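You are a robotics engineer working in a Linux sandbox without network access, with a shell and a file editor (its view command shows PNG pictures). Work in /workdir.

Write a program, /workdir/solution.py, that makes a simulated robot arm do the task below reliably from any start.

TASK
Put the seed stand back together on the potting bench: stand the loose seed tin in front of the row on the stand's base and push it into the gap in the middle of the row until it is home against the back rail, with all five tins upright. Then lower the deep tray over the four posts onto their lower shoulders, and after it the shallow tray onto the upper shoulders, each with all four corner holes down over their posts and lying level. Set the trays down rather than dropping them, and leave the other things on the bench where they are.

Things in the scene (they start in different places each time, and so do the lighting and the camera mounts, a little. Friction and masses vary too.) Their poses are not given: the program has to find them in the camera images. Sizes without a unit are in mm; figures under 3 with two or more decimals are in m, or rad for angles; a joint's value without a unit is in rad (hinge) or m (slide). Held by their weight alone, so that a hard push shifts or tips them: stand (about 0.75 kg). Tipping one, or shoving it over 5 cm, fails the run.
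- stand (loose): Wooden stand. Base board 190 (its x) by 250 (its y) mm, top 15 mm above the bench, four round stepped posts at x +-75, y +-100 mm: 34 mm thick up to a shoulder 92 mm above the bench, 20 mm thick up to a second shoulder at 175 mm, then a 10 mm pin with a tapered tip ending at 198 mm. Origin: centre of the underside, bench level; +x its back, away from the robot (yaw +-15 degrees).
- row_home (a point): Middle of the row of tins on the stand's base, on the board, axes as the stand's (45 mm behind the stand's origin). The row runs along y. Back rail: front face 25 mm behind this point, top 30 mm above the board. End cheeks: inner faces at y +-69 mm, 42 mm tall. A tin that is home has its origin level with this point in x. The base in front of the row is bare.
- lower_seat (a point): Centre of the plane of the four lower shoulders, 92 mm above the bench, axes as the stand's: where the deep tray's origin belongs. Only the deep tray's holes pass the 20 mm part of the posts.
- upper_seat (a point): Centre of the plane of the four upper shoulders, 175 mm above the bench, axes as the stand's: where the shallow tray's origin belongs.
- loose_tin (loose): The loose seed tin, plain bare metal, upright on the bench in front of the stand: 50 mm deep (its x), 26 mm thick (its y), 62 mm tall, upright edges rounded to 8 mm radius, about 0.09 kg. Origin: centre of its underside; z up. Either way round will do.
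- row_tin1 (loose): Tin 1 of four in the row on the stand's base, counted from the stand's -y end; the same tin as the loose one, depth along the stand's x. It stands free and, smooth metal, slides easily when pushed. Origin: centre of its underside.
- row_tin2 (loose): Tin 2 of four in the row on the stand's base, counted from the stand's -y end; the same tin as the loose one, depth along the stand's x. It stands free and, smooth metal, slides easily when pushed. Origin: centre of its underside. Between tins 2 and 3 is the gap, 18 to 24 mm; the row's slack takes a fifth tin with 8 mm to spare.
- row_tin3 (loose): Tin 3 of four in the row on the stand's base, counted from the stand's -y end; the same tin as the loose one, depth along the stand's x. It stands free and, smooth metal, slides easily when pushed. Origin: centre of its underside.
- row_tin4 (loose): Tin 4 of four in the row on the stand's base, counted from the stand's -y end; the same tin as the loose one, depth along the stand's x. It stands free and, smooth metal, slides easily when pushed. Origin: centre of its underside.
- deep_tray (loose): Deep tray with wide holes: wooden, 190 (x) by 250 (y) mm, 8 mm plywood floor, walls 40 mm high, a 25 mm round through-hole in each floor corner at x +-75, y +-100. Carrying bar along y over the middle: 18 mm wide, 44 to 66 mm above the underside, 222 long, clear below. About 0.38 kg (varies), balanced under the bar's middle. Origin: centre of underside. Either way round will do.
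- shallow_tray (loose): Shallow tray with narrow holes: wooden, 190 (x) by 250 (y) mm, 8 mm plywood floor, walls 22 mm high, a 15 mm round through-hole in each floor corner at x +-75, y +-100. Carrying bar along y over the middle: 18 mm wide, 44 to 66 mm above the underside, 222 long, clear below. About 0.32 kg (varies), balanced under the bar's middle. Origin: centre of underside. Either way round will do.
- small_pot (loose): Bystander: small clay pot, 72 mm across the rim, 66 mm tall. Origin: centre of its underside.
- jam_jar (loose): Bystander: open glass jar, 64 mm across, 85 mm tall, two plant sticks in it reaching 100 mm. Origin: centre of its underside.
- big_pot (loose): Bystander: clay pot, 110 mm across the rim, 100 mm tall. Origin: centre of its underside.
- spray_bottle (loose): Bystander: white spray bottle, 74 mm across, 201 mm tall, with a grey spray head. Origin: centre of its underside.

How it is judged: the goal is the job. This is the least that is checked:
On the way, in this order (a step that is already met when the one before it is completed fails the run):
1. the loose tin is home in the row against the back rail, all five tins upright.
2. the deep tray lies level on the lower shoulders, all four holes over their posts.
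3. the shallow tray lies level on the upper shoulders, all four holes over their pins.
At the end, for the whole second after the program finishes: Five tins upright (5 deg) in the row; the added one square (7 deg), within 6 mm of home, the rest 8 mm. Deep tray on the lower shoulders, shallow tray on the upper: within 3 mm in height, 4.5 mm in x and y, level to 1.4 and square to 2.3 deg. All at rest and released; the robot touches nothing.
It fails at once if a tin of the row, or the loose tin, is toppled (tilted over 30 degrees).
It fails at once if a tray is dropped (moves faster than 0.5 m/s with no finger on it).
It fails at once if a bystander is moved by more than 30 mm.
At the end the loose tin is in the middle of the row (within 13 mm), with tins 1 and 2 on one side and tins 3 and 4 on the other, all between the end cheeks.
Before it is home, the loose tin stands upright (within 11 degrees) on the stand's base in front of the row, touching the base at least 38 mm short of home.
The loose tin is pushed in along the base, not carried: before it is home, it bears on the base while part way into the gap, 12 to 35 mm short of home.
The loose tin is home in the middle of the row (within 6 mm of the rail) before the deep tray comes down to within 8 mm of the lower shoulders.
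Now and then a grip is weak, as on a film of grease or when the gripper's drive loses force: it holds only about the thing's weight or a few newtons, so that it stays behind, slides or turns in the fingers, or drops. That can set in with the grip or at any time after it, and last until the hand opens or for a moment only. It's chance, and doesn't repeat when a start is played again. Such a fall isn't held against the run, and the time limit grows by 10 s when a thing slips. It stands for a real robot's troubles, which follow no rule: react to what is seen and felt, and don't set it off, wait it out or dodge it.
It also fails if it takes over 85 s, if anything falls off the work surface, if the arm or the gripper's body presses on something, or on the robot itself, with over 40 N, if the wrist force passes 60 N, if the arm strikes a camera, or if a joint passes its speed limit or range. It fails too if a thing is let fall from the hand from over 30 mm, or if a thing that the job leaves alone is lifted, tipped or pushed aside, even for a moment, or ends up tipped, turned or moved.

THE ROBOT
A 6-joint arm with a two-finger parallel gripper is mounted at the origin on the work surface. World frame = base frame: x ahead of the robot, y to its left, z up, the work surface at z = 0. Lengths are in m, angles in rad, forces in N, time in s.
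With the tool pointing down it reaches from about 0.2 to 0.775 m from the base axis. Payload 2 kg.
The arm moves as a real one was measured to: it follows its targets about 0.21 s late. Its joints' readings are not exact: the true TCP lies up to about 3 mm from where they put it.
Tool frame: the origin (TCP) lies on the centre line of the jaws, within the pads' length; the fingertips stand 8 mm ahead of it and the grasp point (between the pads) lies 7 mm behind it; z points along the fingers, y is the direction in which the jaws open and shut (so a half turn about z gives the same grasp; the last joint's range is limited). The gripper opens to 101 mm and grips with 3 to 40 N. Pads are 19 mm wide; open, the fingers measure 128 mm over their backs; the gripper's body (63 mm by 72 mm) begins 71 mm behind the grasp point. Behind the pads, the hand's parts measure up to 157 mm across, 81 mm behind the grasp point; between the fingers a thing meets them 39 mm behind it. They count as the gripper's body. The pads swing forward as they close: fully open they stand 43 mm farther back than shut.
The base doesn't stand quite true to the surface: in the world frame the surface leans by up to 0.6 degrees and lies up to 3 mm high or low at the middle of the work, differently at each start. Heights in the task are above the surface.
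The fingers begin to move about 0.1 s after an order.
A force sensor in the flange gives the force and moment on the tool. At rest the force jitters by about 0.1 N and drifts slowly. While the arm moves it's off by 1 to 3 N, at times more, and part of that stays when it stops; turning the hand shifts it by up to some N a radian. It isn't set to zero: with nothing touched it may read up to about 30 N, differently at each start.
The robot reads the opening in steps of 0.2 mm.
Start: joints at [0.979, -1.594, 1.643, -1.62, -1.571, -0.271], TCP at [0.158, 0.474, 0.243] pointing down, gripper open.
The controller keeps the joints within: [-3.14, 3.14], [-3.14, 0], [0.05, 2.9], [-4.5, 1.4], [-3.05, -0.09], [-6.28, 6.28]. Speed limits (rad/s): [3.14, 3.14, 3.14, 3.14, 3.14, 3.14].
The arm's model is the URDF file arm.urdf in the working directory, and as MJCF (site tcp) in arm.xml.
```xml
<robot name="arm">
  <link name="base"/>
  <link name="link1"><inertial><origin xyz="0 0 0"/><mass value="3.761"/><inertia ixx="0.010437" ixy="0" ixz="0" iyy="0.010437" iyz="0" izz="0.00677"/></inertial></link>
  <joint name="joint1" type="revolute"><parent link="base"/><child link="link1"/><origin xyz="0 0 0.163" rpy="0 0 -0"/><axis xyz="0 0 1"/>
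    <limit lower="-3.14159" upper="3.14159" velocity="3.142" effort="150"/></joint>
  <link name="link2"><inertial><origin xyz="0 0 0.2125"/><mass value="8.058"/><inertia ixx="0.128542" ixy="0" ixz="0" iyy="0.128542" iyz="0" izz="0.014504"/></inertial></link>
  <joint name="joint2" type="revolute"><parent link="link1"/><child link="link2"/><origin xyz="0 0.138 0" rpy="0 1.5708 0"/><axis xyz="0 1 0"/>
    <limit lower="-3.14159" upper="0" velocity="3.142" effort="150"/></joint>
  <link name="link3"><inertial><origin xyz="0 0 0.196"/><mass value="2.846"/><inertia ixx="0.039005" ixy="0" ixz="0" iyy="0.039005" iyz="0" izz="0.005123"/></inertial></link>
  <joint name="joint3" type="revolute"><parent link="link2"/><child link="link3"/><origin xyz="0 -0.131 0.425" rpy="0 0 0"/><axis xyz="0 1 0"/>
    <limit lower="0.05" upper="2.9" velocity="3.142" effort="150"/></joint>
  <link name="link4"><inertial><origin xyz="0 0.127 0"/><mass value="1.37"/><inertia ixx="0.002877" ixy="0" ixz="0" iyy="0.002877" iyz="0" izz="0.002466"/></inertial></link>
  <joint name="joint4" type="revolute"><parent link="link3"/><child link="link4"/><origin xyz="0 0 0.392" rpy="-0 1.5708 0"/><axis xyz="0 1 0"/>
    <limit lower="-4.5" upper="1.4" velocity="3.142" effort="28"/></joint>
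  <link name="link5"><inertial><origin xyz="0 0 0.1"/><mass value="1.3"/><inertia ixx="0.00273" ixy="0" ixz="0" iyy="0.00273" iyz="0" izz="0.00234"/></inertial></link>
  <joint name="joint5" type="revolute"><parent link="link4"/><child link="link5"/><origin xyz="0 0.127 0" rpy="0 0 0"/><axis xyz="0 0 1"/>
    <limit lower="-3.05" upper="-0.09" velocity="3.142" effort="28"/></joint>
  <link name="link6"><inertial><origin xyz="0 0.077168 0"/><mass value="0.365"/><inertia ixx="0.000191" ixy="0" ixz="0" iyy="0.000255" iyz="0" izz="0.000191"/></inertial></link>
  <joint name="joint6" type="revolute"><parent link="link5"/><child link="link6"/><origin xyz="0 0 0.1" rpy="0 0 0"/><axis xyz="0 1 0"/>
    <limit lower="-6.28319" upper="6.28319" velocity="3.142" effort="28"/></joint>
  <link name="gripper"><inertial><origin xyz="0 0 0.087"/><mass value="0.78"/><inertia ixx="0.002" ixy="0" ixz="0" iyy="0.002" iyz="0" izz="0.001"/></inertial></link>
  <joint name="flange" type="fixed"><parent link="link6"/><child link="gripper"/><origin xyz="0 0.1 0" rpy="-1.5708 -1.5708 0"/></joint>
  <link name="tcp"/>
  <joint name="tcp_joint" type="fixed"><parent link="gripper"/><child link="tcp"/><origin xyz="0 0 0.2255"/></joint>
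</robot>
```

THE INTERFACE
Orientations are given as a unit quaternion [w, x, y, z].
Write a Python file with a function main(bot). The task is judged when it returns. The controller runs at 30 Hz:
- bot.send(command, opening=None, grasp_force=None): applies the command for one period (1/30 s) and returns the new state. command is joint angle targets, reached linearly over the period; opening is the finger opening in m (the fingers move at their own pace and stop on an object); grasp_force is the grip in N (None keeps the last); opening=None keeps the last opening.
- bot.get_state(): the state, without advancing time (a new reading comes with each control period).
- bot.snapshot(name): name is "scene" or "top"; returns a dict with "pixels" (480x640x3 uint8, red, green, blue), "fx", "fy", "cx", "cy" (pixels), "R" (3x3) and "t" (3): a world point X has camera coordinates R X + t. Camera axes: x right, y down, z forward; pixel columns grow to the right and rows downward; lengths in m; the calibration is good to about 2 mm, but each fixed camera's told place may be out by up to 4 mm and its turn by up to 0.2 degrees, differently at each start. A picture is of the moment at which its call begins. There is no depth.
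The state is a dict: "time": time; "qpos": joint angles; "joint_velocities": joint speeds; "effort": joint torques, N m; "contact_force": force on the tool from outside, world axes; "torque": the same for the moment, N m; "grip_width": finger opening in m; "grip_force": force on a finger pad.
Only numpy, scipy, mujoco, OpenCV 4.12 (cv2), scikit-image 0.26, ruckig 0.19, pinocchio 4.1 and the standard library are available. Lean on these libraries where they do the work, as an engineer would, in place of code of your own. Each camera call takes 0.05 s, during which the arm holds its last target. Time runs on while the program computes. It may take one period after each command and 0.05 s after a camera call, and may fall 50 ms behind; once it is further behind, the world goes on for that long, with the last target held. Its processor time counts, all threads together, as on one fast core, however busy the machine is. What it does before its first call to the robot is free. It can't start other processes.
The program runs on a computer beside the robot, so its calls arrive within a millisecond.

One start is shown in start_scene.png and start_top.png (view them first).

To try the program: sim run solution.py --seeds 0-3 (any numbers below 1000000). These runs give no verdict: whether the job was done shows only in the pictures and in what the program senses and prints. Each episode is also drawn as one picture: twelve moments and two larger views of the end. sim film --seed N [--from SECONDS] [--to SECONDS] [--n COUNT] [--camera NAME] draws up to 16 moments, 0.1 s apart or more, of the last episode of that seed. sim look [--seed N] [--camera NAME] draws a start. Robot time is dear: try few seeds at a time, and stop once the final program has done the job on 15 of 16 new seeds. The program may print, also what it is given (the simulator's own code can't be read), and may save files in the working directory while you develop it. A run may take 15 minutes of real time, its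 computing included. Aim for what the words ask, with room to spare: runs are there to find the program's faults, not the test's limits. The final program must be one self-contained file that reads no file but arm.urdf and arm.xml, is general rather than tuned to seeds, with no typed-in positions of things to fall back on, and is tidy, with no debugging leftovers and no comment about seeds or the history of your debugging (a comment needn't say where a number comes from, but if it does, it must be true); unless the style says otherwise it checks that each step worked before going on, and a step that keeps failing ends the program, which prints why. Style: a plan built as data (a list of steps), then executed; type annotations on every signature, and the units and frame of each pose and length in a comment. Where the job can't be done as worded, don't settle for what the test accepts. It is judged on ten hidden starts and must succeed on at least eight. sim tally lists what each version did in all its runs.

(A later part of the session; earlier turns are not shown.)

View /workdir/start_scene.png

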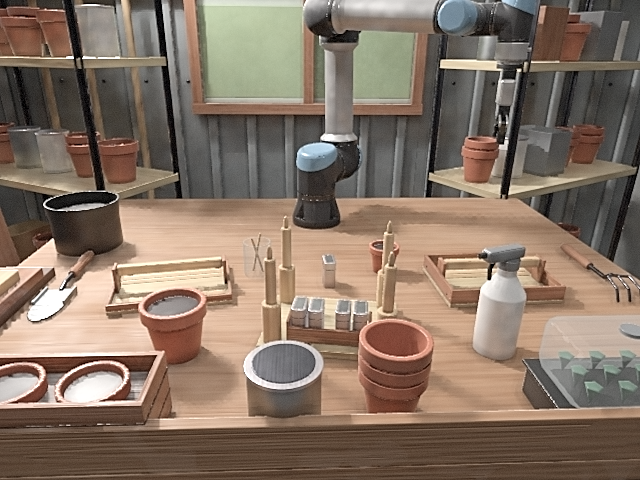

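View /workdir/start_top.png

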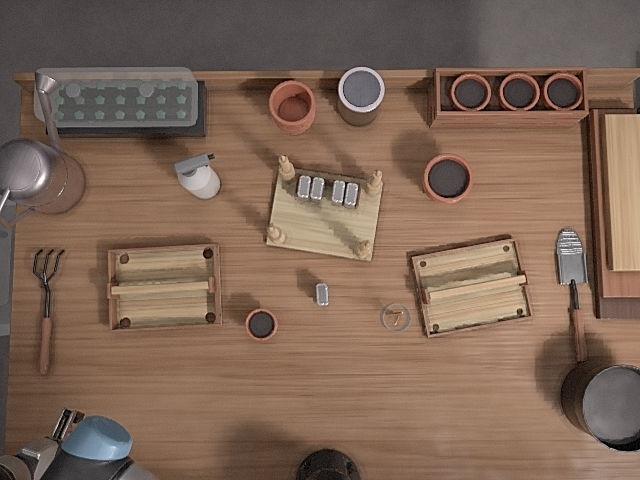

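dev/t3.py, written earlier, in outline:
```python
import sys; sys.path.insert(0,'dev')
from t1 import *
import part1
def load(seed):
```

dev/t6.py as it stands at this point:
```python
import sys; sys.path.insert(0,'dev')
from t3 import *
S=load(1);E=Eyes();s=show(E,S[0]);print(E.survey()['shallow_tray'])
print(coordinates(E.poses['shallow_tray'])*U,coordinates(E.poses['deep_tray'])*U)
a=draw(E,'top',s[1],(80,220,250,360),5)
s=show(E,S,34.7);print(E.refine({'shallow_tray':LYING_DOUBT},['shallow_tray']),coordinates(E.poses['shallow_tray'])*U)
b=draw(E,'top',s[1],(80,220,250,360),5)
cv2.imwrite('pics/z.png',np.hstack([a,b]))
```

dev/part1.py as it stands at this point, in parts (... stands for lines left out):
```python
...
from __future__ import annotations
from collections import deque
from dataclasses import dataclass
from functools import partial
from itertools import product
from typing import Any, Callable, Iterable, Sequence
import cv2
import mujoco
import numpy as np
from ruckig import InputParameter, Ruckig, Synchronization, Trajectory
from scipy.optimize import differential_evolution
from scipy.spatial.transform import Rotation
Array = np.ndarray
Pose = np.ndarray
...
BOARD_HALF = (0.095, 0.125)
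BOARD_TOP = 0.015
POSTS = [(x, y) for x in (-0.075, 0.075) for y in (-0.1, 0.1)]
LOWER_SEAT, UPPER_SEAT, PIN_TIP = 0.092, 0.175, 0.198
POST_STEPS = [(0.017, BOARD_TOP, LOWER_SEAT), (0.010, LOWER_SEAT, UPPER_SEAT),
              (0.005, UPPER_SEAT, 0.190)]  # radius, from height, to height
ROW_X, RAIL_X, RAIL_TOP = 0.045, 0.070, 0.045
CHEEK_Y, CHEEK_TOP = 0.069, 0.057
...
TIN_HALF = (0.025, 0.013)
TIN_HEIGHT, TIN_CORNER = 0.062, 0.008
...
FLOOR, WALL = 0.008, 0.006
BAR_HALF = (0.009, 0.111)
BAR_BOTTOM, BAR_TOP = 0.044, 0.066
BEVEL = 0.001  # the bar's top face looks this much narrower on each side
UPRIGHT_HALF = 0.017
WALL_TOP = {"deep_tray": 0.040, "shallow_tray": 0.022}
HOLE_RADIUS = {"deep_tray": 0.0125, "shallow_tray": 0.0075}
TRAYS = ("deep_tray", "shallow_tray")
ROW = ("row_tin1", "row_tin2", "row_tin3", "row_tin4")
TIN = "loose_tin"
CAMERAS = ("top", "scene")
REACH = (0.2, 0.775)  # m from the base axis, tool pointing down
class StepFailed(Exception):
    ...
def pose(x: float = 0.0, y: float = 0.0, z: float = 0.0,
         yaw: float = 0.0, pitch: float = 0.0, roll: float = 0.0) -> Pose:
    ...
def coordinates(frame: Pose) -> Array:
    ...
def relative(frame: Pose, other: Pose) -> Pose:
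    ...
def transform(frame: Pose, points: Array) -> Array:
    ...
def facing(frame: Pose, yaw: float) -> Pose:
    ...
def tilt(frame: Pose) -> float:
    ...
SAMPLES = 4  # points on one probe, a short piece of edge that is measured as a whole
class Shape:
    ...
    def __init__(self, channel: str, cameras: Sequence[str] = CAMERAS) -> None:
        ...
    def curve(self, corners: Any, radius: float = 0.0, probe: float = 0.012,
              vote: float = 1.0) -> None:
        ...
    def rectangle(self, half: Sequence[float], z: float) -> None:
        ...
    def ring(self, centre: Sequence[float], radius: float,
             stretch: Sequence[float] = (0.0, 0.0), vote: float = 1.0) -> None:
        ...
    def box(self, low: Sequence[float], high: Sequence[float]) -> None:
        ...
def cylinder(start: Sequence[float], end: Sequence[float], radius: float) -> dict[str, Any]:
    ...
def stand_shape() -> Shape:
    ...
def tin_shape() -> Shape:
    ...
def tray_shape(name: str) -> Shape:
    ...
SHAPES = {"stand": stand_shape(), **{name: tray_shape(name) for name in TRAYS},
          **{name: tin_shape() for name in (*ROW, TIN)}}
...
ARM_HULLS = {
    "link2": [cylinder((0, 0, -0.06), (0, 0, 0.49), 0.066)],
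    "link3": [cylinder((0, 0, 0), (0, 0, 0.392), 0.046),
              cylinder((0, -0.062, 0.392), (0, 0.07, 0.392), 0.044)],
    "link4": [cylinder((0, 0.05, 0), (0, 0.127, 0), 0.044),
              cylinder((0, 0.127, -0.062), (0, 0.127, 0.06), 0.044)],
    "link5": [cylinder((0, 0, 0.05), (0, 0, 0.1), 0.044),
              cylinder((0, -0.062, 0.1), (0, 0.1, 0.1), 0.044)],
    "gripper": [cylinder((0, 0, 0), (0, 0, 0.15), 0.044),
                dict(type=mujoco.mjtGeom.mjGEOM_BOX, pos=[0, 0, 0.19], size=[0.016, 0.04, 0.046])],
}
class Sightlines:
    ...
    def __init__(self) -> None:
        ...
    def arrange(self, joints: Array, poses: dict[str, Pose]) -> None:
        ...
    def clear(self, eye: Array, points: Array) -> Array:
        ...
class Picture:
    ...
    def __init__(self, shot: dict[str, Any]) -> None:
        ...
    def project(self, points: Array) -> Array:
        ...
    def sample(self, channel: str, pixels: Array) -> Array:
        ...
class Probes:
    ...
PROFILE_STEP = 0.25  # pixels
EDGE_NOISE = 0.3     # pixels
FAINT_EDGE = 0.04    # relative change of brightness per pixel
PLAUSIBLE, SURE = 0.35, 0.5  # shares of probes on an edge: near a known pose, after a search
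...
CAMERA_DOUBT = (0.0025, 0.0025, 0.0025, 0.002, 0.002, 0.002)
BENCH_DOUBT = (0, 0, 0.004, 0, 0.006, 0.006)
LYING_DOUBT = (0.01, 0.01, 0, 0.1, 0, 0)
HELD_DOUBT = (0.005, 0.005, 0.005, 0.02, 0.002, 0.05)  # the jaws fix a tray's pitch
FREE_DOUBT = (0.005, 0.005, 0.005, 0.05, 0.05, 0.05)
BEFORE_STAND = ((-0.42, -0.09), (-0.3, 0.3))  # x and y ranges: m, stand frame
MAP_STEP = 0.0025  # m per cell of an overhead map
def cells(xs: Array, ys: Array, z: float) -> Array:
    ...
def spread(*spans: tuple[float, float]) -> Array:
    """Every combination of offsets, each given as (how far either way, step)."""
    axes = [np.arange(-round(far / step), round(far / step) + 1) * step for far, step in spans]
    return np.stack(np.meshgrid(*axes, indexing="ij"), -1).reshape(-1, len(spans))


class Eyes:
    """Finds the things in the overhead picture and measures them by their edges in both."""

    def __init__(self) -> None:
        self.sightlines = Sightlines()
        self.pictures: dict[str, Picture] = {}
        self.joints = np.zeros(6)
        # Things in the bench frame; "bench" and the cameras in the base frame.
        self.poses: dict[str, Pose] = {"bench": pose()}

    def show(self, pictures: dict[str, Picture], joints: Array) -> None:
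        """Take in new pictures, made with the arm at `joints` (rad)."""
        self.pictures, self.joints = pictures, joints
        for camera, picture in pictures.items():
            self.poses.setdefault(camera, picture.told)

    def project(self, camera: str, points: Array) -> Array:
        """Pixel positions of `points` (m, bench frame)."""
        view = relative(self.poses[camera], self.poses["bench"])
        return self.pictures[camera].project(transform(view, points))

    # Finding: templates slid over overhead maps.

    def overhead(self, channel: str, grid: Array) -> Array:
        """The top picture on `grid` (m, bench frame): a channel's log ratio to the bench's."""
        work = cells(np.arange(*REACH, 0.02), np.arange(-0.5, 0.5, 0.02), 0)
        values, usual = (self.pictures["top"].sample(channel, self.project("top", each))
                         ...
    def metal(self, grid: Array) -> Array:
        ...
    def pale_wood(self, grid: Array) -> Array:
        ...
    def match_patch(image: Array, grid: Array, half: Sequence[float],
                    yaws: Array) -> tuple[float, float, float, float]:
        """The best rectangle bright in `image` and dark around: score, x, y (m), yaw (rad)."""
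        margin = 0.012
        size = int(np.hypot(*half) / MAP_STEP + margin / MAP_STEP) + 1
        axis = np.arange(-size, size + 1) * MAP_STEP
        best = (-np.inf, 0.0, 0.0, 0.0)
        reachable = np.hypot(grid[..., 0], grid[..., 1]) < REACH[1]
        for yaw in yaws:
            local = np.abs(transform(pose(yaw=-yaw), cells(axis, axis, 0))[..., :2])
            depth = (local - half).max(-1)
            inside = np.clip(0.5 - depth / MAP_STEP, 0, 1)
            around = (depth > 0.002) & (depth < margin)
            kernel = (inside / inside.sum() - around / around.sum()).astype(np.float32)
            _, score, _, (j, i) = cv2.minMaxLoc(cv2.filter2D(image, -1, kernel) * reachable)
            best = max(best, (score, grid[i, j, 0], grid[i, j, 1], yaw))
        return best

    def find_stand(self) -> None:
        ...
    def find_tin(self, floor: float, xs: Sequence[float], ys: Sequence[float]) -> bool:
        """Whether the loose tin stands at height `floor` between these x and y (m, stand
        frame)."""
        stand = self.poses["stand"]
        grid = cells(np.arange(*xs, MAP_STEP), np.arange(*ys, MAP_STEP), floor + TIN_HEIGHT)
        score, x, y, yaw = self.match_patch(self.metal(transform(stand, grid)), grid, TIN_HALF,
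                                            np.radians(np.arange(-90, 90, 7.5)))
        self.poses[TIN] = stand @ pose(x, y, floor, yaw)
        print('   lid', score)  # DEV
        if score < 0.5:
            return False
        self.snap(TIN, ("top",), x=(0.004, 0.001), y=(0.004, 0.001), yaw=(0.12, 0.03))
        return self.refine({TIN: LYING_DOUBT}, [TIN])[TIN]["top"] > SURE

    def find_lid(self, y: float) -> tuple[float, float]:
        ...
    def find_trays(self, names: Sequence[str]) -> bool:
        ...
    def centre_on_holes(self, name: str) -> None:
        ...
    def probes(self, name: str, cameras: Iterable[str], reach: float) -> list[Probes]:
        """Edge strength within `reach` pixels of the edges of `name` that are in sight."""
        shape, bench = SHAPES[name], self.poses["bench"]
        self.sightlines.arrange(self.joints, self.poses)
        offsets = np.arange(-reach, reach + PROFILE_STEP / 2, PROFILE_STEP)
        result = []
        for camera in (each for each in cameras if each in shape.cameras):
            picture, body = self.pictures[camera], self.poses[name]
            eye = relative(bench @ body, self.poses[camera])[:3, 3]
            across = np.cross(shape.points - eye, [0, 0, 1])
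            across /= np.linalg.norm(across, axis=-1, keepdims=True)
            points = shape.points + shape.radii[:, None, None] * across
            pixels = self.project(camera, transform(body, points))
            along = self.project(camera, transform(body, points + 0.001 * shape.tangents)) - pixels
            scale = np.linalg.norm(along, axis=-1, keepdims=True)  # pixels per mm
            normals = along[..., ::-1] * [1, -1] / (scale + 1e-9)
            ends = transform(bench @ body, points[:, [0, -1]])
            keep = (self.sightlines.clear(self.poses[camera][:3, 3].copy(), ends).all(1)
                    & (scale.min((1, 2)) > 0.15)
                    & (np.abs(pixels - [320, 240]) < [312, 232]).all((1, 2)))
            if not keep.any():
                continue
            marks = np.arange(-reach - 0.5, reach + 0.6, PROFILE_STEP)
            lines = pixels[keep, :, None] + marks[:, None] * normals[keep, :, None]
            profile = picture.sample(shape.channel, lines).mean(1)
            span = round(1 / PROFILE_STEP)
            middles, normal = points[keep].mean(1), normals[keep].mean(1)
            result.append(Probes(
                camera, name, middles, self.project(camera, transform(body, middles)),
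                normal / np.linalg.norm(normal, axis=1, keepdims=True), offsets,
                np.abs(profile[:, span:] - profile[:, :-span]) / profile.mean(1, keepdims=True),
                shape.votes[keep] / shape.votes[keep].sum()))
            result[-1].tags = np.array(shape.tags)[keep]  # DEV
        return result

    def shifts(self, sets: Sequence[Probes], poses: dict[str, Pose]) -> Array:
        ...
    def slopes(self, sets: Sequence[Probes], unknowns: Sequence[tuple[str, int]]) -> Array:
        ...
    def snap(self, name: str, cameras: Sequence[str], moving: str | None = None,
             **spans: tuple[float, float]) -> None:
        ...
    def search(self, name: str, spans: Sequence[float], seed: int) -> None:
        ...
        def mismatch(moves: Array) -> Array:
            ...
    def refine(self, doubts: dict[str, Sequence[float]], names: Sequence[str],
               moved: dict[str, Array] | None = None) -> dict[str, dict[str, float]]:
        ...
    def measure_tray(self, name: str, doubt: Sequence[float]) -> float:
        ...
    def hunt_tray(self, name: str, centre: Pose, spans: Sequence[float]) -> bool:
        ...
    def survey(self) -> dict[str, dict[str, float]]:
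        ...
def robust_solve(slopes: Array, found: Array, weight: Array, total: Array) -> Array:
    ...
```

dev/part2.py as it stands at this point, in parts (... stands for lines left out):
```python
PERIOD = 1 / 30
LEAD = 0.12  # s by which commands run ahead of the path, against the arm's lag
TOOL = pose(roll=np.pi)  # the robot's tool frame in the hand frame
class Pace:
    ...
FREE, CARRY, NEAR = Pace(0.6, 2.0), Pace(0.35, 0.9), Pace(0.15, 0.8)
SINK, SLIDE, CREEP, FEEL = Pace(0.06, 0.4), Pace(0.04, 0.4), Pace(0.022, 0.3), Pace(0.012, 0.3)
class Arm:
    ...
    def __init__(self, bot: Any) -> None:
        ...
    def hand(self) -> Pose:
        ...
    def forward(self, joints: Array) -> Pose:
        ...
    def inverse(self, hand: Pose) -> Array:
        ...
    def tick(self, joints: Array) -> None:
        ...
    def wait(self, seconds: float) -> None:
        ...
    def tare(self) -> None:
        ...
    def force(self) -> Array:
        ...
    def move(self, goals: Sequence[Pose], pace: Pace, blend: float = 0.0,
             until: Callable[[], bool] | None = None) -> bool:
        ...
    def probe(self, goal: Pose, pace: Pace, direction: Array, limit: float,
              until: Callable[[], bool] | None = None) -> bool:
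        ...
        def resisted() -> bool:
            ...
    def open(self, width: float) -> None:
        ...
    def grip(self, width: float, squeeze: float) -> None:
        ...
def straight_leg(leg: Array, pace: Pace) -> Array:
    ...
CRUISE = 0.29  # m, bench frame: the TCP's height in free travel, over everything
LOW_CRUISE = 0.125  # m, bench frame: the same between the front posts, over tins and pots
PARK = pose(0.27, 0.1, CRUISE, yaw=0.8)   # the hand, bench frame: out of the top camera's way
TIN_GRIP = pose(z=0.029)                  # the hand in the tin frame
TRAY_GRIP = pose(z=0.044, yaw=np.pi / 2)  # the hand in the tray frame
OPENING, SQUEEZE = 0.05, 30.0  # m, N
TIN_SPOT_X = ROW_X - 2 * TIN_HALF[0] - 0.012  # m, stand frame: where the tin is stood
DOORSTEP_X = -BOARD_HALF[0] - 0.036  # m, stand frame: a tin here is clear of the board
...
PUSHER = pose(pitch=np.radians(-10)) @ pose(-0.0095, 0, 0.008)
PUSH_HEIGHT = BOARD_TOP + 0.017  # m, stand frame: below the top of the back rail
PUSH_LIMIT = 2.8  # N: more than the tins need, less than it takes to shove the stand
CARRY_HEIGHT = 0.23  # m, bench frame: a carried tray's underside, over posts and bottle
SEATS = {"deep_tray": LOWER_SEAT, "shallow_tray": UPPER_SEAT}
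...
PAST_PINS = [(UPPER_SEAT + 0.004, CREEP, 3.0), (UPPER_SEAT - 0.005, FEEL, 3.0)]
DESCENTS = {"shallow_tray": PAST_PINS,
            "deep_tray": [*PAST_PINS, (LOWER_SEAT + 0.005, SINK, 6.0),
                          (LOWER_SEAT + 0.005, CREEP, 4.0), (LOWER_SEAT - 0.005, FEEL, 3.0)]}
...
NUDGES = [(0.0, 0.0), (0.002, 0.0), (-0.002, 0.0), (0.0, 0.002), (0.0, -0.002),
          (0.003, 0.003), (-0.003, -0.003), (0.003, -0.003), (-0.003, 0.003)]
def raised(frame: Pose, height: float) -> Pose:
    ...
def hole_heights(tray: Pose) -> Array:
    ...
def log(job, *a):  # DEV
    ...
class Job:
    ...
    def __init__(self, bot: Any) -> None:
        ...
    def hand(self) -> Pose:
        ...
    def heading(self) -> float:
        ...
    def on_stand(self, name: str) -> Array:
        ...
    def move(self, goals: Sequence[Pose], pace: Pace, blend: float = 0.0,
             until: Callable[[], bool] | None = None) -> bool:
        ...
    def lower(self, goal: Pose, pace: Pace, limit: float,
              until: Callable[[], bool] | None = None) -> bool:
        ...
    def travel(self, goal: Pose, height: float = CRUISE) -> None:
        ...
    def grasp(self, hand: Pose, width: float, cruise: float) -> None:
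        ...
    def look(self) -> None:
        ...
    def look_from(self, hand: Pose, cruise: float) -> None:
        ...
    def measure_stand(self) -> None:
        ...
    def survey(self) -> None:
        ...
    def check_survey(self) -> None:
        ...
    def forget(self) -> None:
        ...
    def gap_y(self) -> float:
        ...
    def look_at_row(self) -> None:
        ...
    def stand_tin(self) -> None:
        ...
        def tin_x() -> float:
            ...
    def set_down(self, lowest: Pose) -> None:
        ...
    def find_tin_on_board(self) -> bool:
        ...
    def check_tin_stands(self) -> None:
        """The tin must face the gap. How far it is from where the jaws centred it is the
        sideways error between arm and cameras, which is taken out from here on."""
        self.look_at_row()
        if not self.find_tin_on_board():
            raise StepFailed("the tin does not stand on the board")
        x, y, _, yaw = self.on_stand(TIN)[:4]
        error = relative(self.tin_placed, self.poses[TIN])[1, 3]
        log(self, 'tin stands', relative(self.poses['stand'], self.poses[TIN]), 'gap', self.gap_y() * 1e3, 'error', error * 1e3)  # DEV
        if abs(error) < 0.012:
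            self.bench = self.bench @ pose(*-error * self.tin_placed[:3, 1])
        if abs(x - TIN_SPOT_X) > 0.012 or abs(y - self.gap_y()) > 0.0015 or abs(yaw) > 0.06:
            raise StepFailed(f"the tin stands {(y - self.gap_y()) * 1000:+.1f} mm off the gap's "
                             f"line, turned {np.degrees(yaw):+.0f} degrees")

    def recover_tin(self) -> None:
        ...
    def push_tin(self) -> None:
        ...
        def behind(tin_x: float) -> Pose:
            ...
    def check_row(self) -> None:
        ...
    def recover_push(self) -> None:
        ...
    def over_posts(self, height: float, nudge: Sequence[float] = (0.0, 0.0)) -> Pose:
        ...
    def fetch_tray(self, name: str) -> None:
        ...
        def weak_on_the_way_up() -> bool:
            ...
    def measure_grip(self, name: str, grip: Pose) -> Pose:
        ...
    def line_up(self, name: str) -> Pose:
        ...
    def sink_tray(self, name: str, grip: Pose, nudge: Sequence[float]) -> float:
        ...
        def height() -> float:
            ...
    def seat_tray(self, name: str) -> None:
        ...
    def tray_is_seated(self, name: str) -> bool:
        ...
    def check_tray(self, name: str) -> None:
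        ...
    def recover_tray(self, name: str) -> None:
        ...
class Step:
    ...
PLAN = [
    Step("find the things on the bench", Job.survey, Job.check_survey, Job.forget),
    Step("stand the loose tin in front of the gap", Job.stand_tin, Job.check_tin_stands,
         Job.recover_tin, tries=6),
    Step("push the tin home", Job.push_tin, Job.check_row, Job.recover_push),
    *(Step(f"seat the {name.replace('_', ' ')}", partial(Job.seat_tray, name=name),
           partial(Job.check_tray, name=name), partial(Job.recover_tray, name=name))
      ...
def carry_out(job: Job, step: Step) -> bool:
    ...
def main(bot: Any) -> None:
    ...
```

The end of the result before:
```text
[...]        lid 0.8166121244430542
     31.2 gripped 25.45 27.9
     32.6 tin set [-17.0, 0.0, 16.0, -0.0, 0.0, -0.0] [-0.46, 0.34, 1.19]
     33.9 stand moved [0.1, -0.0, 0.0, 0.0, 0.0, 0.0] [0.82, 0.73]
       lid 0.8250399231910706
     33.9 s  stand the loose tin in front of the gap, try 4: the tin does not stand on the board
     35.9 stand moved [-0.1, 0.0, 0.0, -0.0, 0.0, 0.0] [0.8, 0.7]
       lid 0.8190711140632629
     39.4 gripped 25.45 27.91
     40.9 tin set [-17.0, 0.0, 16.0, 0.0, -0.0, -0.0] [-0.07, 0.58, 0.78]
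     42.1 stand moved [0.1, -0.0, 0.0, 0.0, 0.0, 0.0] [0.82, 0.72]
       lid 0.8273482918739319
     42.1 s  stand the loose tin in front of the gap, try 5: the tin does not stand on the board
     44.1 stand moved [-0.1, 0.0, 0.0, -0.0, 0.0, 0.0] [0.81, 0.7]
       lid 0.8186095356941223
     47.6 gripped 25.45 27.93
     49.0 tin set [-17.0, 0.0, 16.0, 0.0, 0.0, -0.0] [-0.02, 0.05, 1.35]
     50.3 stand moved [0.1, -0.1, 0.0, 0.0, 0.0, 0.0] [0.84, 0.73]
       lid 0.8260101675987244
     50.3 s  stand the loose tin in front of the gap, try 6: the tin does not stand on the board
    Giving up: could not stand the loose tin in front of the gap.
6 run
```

```bash
cd /workdir; export OMP_NUM_THREADS=1 OPENBLAS_NUM_THREADS=1; cat > dev/t6.py <<'E'
import sys; sys.path.insert(0,'dev')
from t3 import *
S=load(18);E=Eyes();s=show(E,S[0]);E.survey();ims=[]
for t in (9.1,11.1):
    s=show(E,S,t);print(E.find_tin(BOARD_TOP,(-.125,.018),(-.1,.1)),coordinates(relative(E.poses['stand'],E.poses[TIN]))*U,E.last[1].round(1),E.last[2].round(1))
    u,v=E.project('top',E.poses['stand'][:3,3]).astype(int);a=draw(E,'top',s[1],(u-50,v-50,u+50,v+50),6)
    b=cv2.cvtColor(cv2.resize(np.clip(E.pictures['top'].channels['blue'][v-50:v+50,u-50:u+50]-20,0,255).astype(np.uint8),None,fx=6,fy=6,interpolation=cv2.INTER_CUBIC),cv2.COLOR_GRAY2BGR)
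    ims.append(np.hstack([a,b]))
cv2.imwrite('pics/z.png',np.vstack(ims))
E
python dev/t6.py
```

View /workdir/pics/z.png

```text
   lid 0.8827165961265564
   lid 0.8234121203422546
False [-125.    37.5   15.    82.5    0.     0. ] [ 0.1  0.1  0.1 ...  0.1 -0.2 -0.2] [1. 1. 1. ... 1. 1. 1.]
   lid 0.8099281191825867
True [-16.2   3.   15.   -0.3   0.    0. ] [-0.1  0.4  0.5  0.4  0.5  0.6 -0.2 -0.2 -0.2  0.3  0.   0.3  0.4  0.4  0.1 -0.2 -0.2] [1.  0.8 0.9 0.9 0.9 0.9 0.9 1.  1.  1.  1.  1.  1.  1.  1.  1.  1. ]
```

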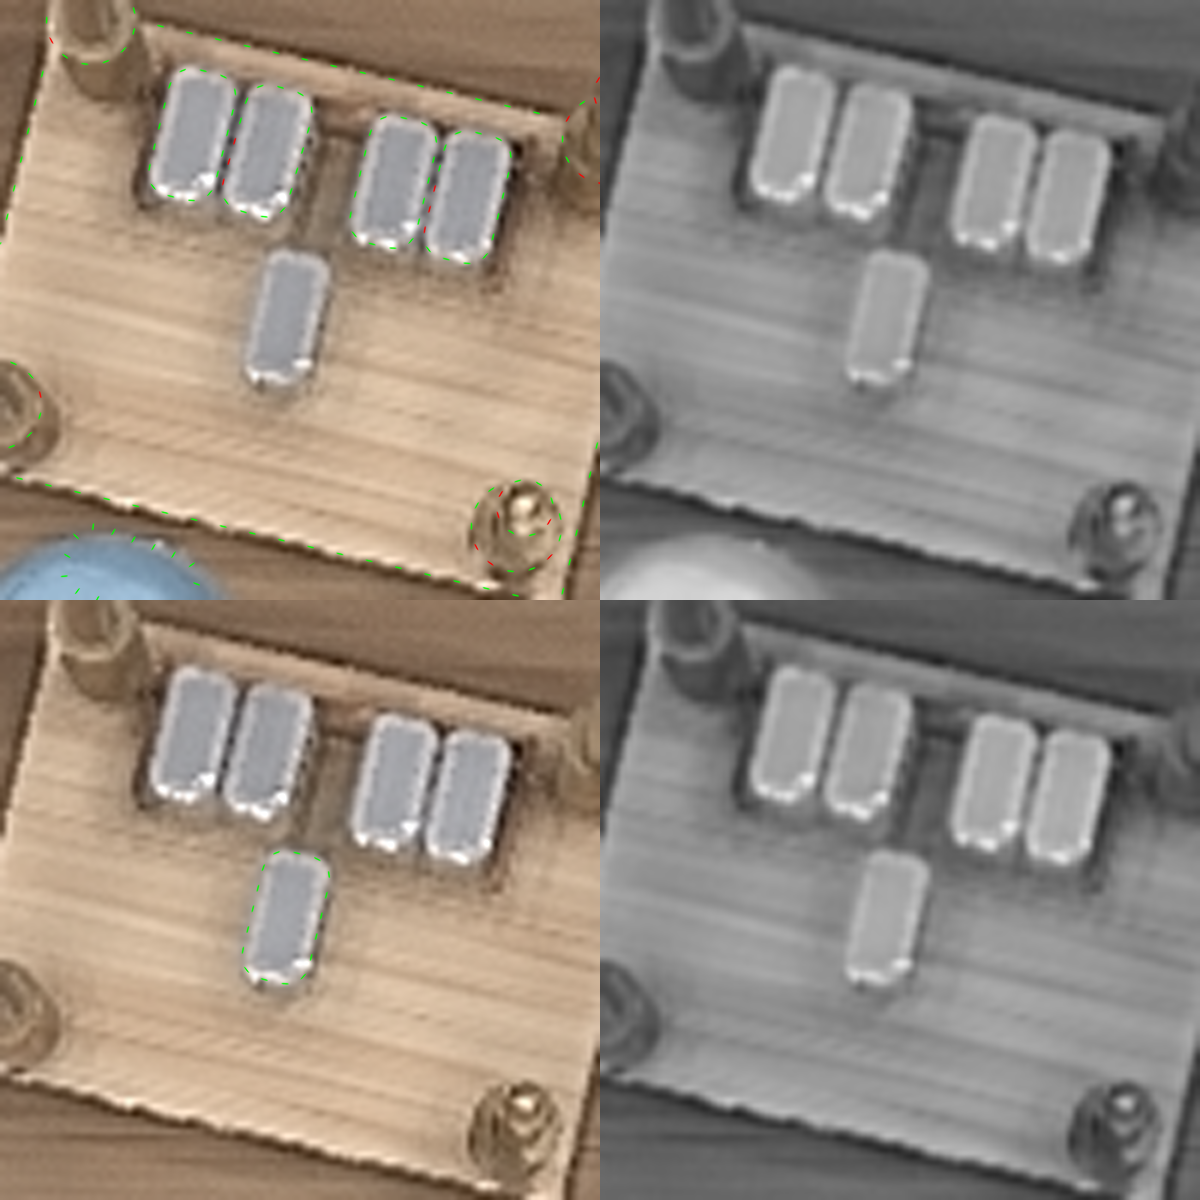

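```bash
cd /workdir; export OMP_NUM_THREADS=1 OPENBLAS_NUM_THREADS=1; python - <<'E'
s=open('dev/part1.py').read()
def rep(a,b):
    global s
    assert s.count(a)>=1,a
    s=s.replace(a,b)
rep('''        score, x, y, yaw = self.match_patch(self.metal(transform(stand, grid)), grid, TIN_HALF,
                                            np.radians(np.arange(-90, 90, 7.5)))
''','''        self.poses.pop(TIN, None)
        self.sightlines.arrange(self.joints, self.poses)
        lids = self.metal(transform(stand, grid))
        lids *= self.in_sight("top", transform(stand, grid))  # parts of the arm look like metal
        score, x, y, yaw = self.match_patch(lids, grid, TIN_HALF, np.radians(np.arange(-90, 90, 7.5)))
''')
rep('''    # Finding: templates''','''    def in_sight(self, camera: str, points: Array) -> Array:
        """Whether nothing known hides each of `points` (m, bench frame)."""
        self.sightlines.arrange(self.joints, self.poses)
        return self.sightlines.clear(self.poses[camera][:3, 3].copy(),
                                     transform(self.poses["bench"], points))

    # Finding: templates''')
rep('''        self.poses.pop(TIN, None)
        self.sightlines.arrange(self.joints, self.poses)
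''','''        self.poses.pop(TIN, None)
''')
rep('''        shape, bench = SHAPES[name], self.poses["bench"]
        self.sightlines.arrange(self.joints, self.poses)
''','''        shape, bench = SHAPES[name], self.poses["bench"]
''')
rep('''            ends = transform(bench @ body, points[:, [0, -1]])
            keep = (self.sightlines.clear(self.poses[camera][:3, 3].copy(), ends).all(1)
''','''            keep = (self.in_sight(camera, transform(body, points[:, [0, -1]])).all(1)
''')
rep('''            _, score, _, (j, i) = cv2.minMaxLoc(cv2.filter2D(image, -1, kernel) * reachable)
''','''            scores = cv2.filter2D(image, -1, kernel, borderType=cv2.BORDER_CONSTANT)
            _, score, _, (j, i) = cv2.minMaxLoc(scores * reachable)
''')
open('dev/part1.py','w').write(s)
s=open('dev/part2.py').read()
rep("abs(yaw) > 0.06","abs(yaw) > 0.1")
open('dev/part2.py','w').write(s)
E
python dev/t6.py | cut -c1-80
cat > dev/inject.py <<'E'


# fault injection (development only)
_tick = Arm.tick
_st = {'mode': None, 'n': 0}
def _inj_tick(self, joints):
    held = self.held_width is not None
    if not held and _st['mode'] == 'weak': _st['mode'] = None
    if FAULTS and held and _st['mode'] is None:
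        p = self.hand[:3, 3]; kind = 'tin' if self.held_width > .022 else 'tray'
        k, cond, mode = FAULTS[0]
        if k == kind and cond(p):
            FAULTS.pop(0); _st.update(mode=mode, n=0); print('   INJECT', k, mode, round(self.state['time'], 2), np.round(p, 3))
    o, q = self.opening, self.squeeze
    send = self.bot.send
    if _st['mode'] == 'weak': self.bot.send = lambda c, opening, grasp_force: send(c, opening=opening, grasp_force=3.0)
    if _st['mode'] == 'drop':
        _st['n'] += 1
        self.bot.send = lambda c, opening, grasp_force: send(c, opening=0.035, grasp_force=grasp_force)
        if _st['n'] > 5: _st['mode'] = None
    try: _tick(self, joints)
    finally: self.bot.send = send
Arm.tick = _inj_tick
_lu = Job.line_up
def _line_up(self, name):
    g = _lu(self, name)
    if BIAS.get(name):
        b = BIAS[name].pop(0); print('   INJECT bias', b); g = pose(*b) @ g
    return g
Job.line_up = _line_up
E
cat > dev/goi.sh <<'E'
#!/bin/bash
cd /workdir; (cat dev/part1.py dev/part2.py; echo "$2"; cat dev/inject.py dev/tail.py) > dev/inj$1.py
sim run dev/inj$1.py --seeds $1 > /tmp/out$1.txt; cat /tmp/out$1.txt >> data/all.txt
awk '/^seed [0-9]+:/{s=$2;sub(":","",s)} /REC/{system("mv "$2" data/s"s".pk")}' /tmp/out$1.txt
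grep -v -E "row_tin|REC|printed|stand moved|lid" /tmp/out$1.txt
E
chmod +x dev/goi.sh
dev/goi.sh 18 "FAULTS=[('tin',lambda p:p[0]>.48,'drop'),('tray',lambda p:p[2]>.15,'weak'),('tray',lambda p:abs(p[1])<.2,'weak')]; BIAS={}"
dev/goi.sh 20 "FAULTS=[('tin',lambda p:p[0]>.53,'weak'),('tray',lambda p:abs(p[1])<.1 and p[2]<.235,'drop')]; BIAS={'deep_tray':[(.0045,0)],'shallow_tray':[(.003,.003)]}"
```

```text
   lid 0.8827165961265564
   lid 0.7942730784416199
True [-16.1   3.   15.   -0.4   0.    0. ] [-0.1  0.3  0.5  0.5  0.5  0.6 -0.2 -
   lid 0.8099281191825867
True [-16.2   3.   15.   -0.3   0.    0. ] [-0.1  0.4  0.5  0.4  0.5  0.6 -0.2 -
seed 18: ran (66.42 s, 1.05 s of it while the program computed)
  peaks (forces smoothed over 0.04 s; joint_speed as a share of its limit): {'wrist_N': 24.92, 'joint_speed': 0.61}
      0.0 bench [-0.0, -0.0, -5.0, 0.0, -0.5, 0.2] stand [636.7, 21.3, 0.0, -12.0, 0.0, 0.0] tin [427.3, 19.9, 0.0, -28.3, 0.0, 0.0]
      0.0 s  find the things on the bench: done
      4.3 gripped 25.45 27.33
       INJECT tin drop 5.17 [0.483 0.04  0.053]
       weak at 5.3 0.0
      6.3 s  stand the loose tin in front of the gap, try 1: the grip went weak, so the tin was put down again
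     11.9 gripped 25.45 27.61
     14.9 tin set [-17.0, 0.0, 16.1, 0.0, 0.0, 0.0] [0.54, 0.0, 0.94]
     16.1 tin stands [-16.8, 3.3, 15.0, -1.2, 0.0, 0.0] gap 0.05 error 3.21
     16.1 s  stand the loose tin in front of the gap, try 2: the tin stands +3.2 mm off the gap's line, turned -1 degrees
     18.9 gripped 25.45 27.19
     20.3 tin set [-17.0, 0.0, 16.0, -0.0, 0.0, -0.0] [0.46, -0.25, 1.32]
     21.6 tin stands [-16.8, 0.0, 15.0, 0.3, 0.0, 0.0] gap 0.05 error -0.04
     21.6 s  stand the loose tin in front of the gap: done
     26.0 pushed Pace(speed=0.012, acceleration=0.3) [0.6, 0.0, -0.1, 0.0, 0.0, -0.0] [-4.67, 1.31, 2.39]
     27.7 loose_tin 43.75 0.95
     27.7 home [44.3, 1.3, 15.0, 0.4, 0.0, 0.0]
     27.7 s  push the tin home: done
     32.2 gripped 17.27 28.06
       INJECT tray weak 32.74 [0.493 0.34  0.153]
       weak at 32.775 3.353525474667549
     35.9 s  seat the deep tray, try 1: the grip went weak, so the tray was put down again
     38.0 found [493.1, 343.6, 0.0, 2.2, 0.0, 0.0]
     41.5 gripped 17.27 28.07
       INJECT tray weak 43.08 [0.554 0.196 0.274]
       weak at 43.1167 4.256881400942802
     44.4 deep_tray [-0.8, -0.4, 211.9, 0.3, 0.6, 0.0] 0.69
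     51.9 lowered (0.0, 0.0) 93.05 [-0.19, -0.72, 5.45]
     53.9 deep_tray [-0.3, -0.0, 91.9, -0.0, -0.4, -0.0] 0.66
     53.9 s  seat the deep tray: done
     57.3 gripped 17.27 27.77
     60.4 shallow_tray [-1.3, -0.5, 214.2, 0.2, 0.6, -0.2] 0.66
     63.1 lowered (0.0, 0.0) 175.85 [-0.22, -0.01, 3.78]
     64.9 shallow_tray [0.1, -0.4, 175.7, 0.1, 0.3, -0.1] 0.65
     64.9 s  seat the shallow tray: done
    The seed stand is back together.
seed 18 drawn, picture: /workdir/pics/film_22_18.png
1 run
seed 20: ran (55.67 s, 1.53 s of it while the program computed)
  peaks (forces smoothed over 0.04 s; joint_speed as a share of its limit): {'wrist_N': 10.16, 'joint_speed': 0.67}
      0.0 bench [-0.0, 0.0, 1.0, 0.0, -0.1, -0.5] stand [630.9, -6.1, 0.0, 0.6, 0.0, 0.0] tin [431.6, 14.0, 0.0, -20.9, 0.0, 0.0]
      0.0 s  find the things on the bench: done
      4.2 gripped 25.45 27.18
       INJECT tin weak 5.48 [ 0.531 -0.007  0.056]
       weak at 5.5167 1.2908325344324112
      7.3 tin set [-17.0, -1.0, 24.1, -0.0, -0.0, -0.0] [-0.18, -0.01, 0.84]
      8.5 tin stands [-17.7, -2.0, 15.0, -0.6, 0.0, 0.0] gap -1.1 error -0.94
      8.5 s  stand the loose tin in front of the gap: done
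     13.1 pushed Pace(speed=0.012, acceleration=0.3) [0.7, 0.0, -0.1, 0.0, 0.0, 0.0] [-4.74, 0.46, 1.18]
     14.8 loose_tin 43.75 0.93
     14.8 home [44.5, -0.2, 15.0, 0.4, 0.0, 0.0]
     14.8 s  push the tin home: done
     19.1 gripped 17.27 28.26
     22.1 deep_tray [-1.3, 0.1, 212.8, 0.1, 0.5, -0.1] 0.65
       INJECT bias (0.0045, 0)
       INJECT tray drop 24.12 [ 0.637 -0.003  0.234]
       weak at 24.2583 0.0
     24.3 lowered (0.0, 0.0) 185.77 [0.29, -0.12, 4.82]
     26.0 deep_tray [4.2, 8.0, 85.8, 0.5, -0.2, -0.7] 0.32
     26.0 s  seat the deep tray, try 1: the tray does not lie level on its shoulders
       hunt 0.6556016597510371 [ 5.100e+00 -1.000e-01  1.744e+02  1.000e-01  0.000e+00 -1.000e-01]
     31.1 gripped 17.27 27.74
     33.0 deep_tray [-0.9, 0.0, 213.6, 0.1, 0.4, 0.1] 0.65
     38.5 lowered (0.0, 0.0) 93.05 [-1.46, 1.09, 5.78]
     40.5 deep_tray [-0.2, 0.1, 92.1, 0.1, -0.3, 0.0] 0.64
     40.5 s  seat the deep tray: done
     43.8 gripped 17.27 28.3
     46.8 shallow_tray [-0.9, 1.5, 214.2, 0.1, 0.3, 0.1] 0.77
       INJECT bias (0.003, 0.003)
     48.7 lowered (0.0, 0.0) 191.64 [-3.6, -3.62, 3.5]
     49.8 lowered (0.002, 0.0) 194.24 [-1.01, -1.14, 3.68]
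     52.4 lowered (-0.002, 0.0) 176.25 [-1.2, -0.92, 5.26]
     54.2 shallow_tray [0.1, 2.1, 175.6, 0.1, 0.2, 0.0] 0.67
     54.2 s  seat the shallow tray: done
    The seed stand is back together.
seed 20 drawn, picture: /workdir/pics/film_23_20.png
1 run
```

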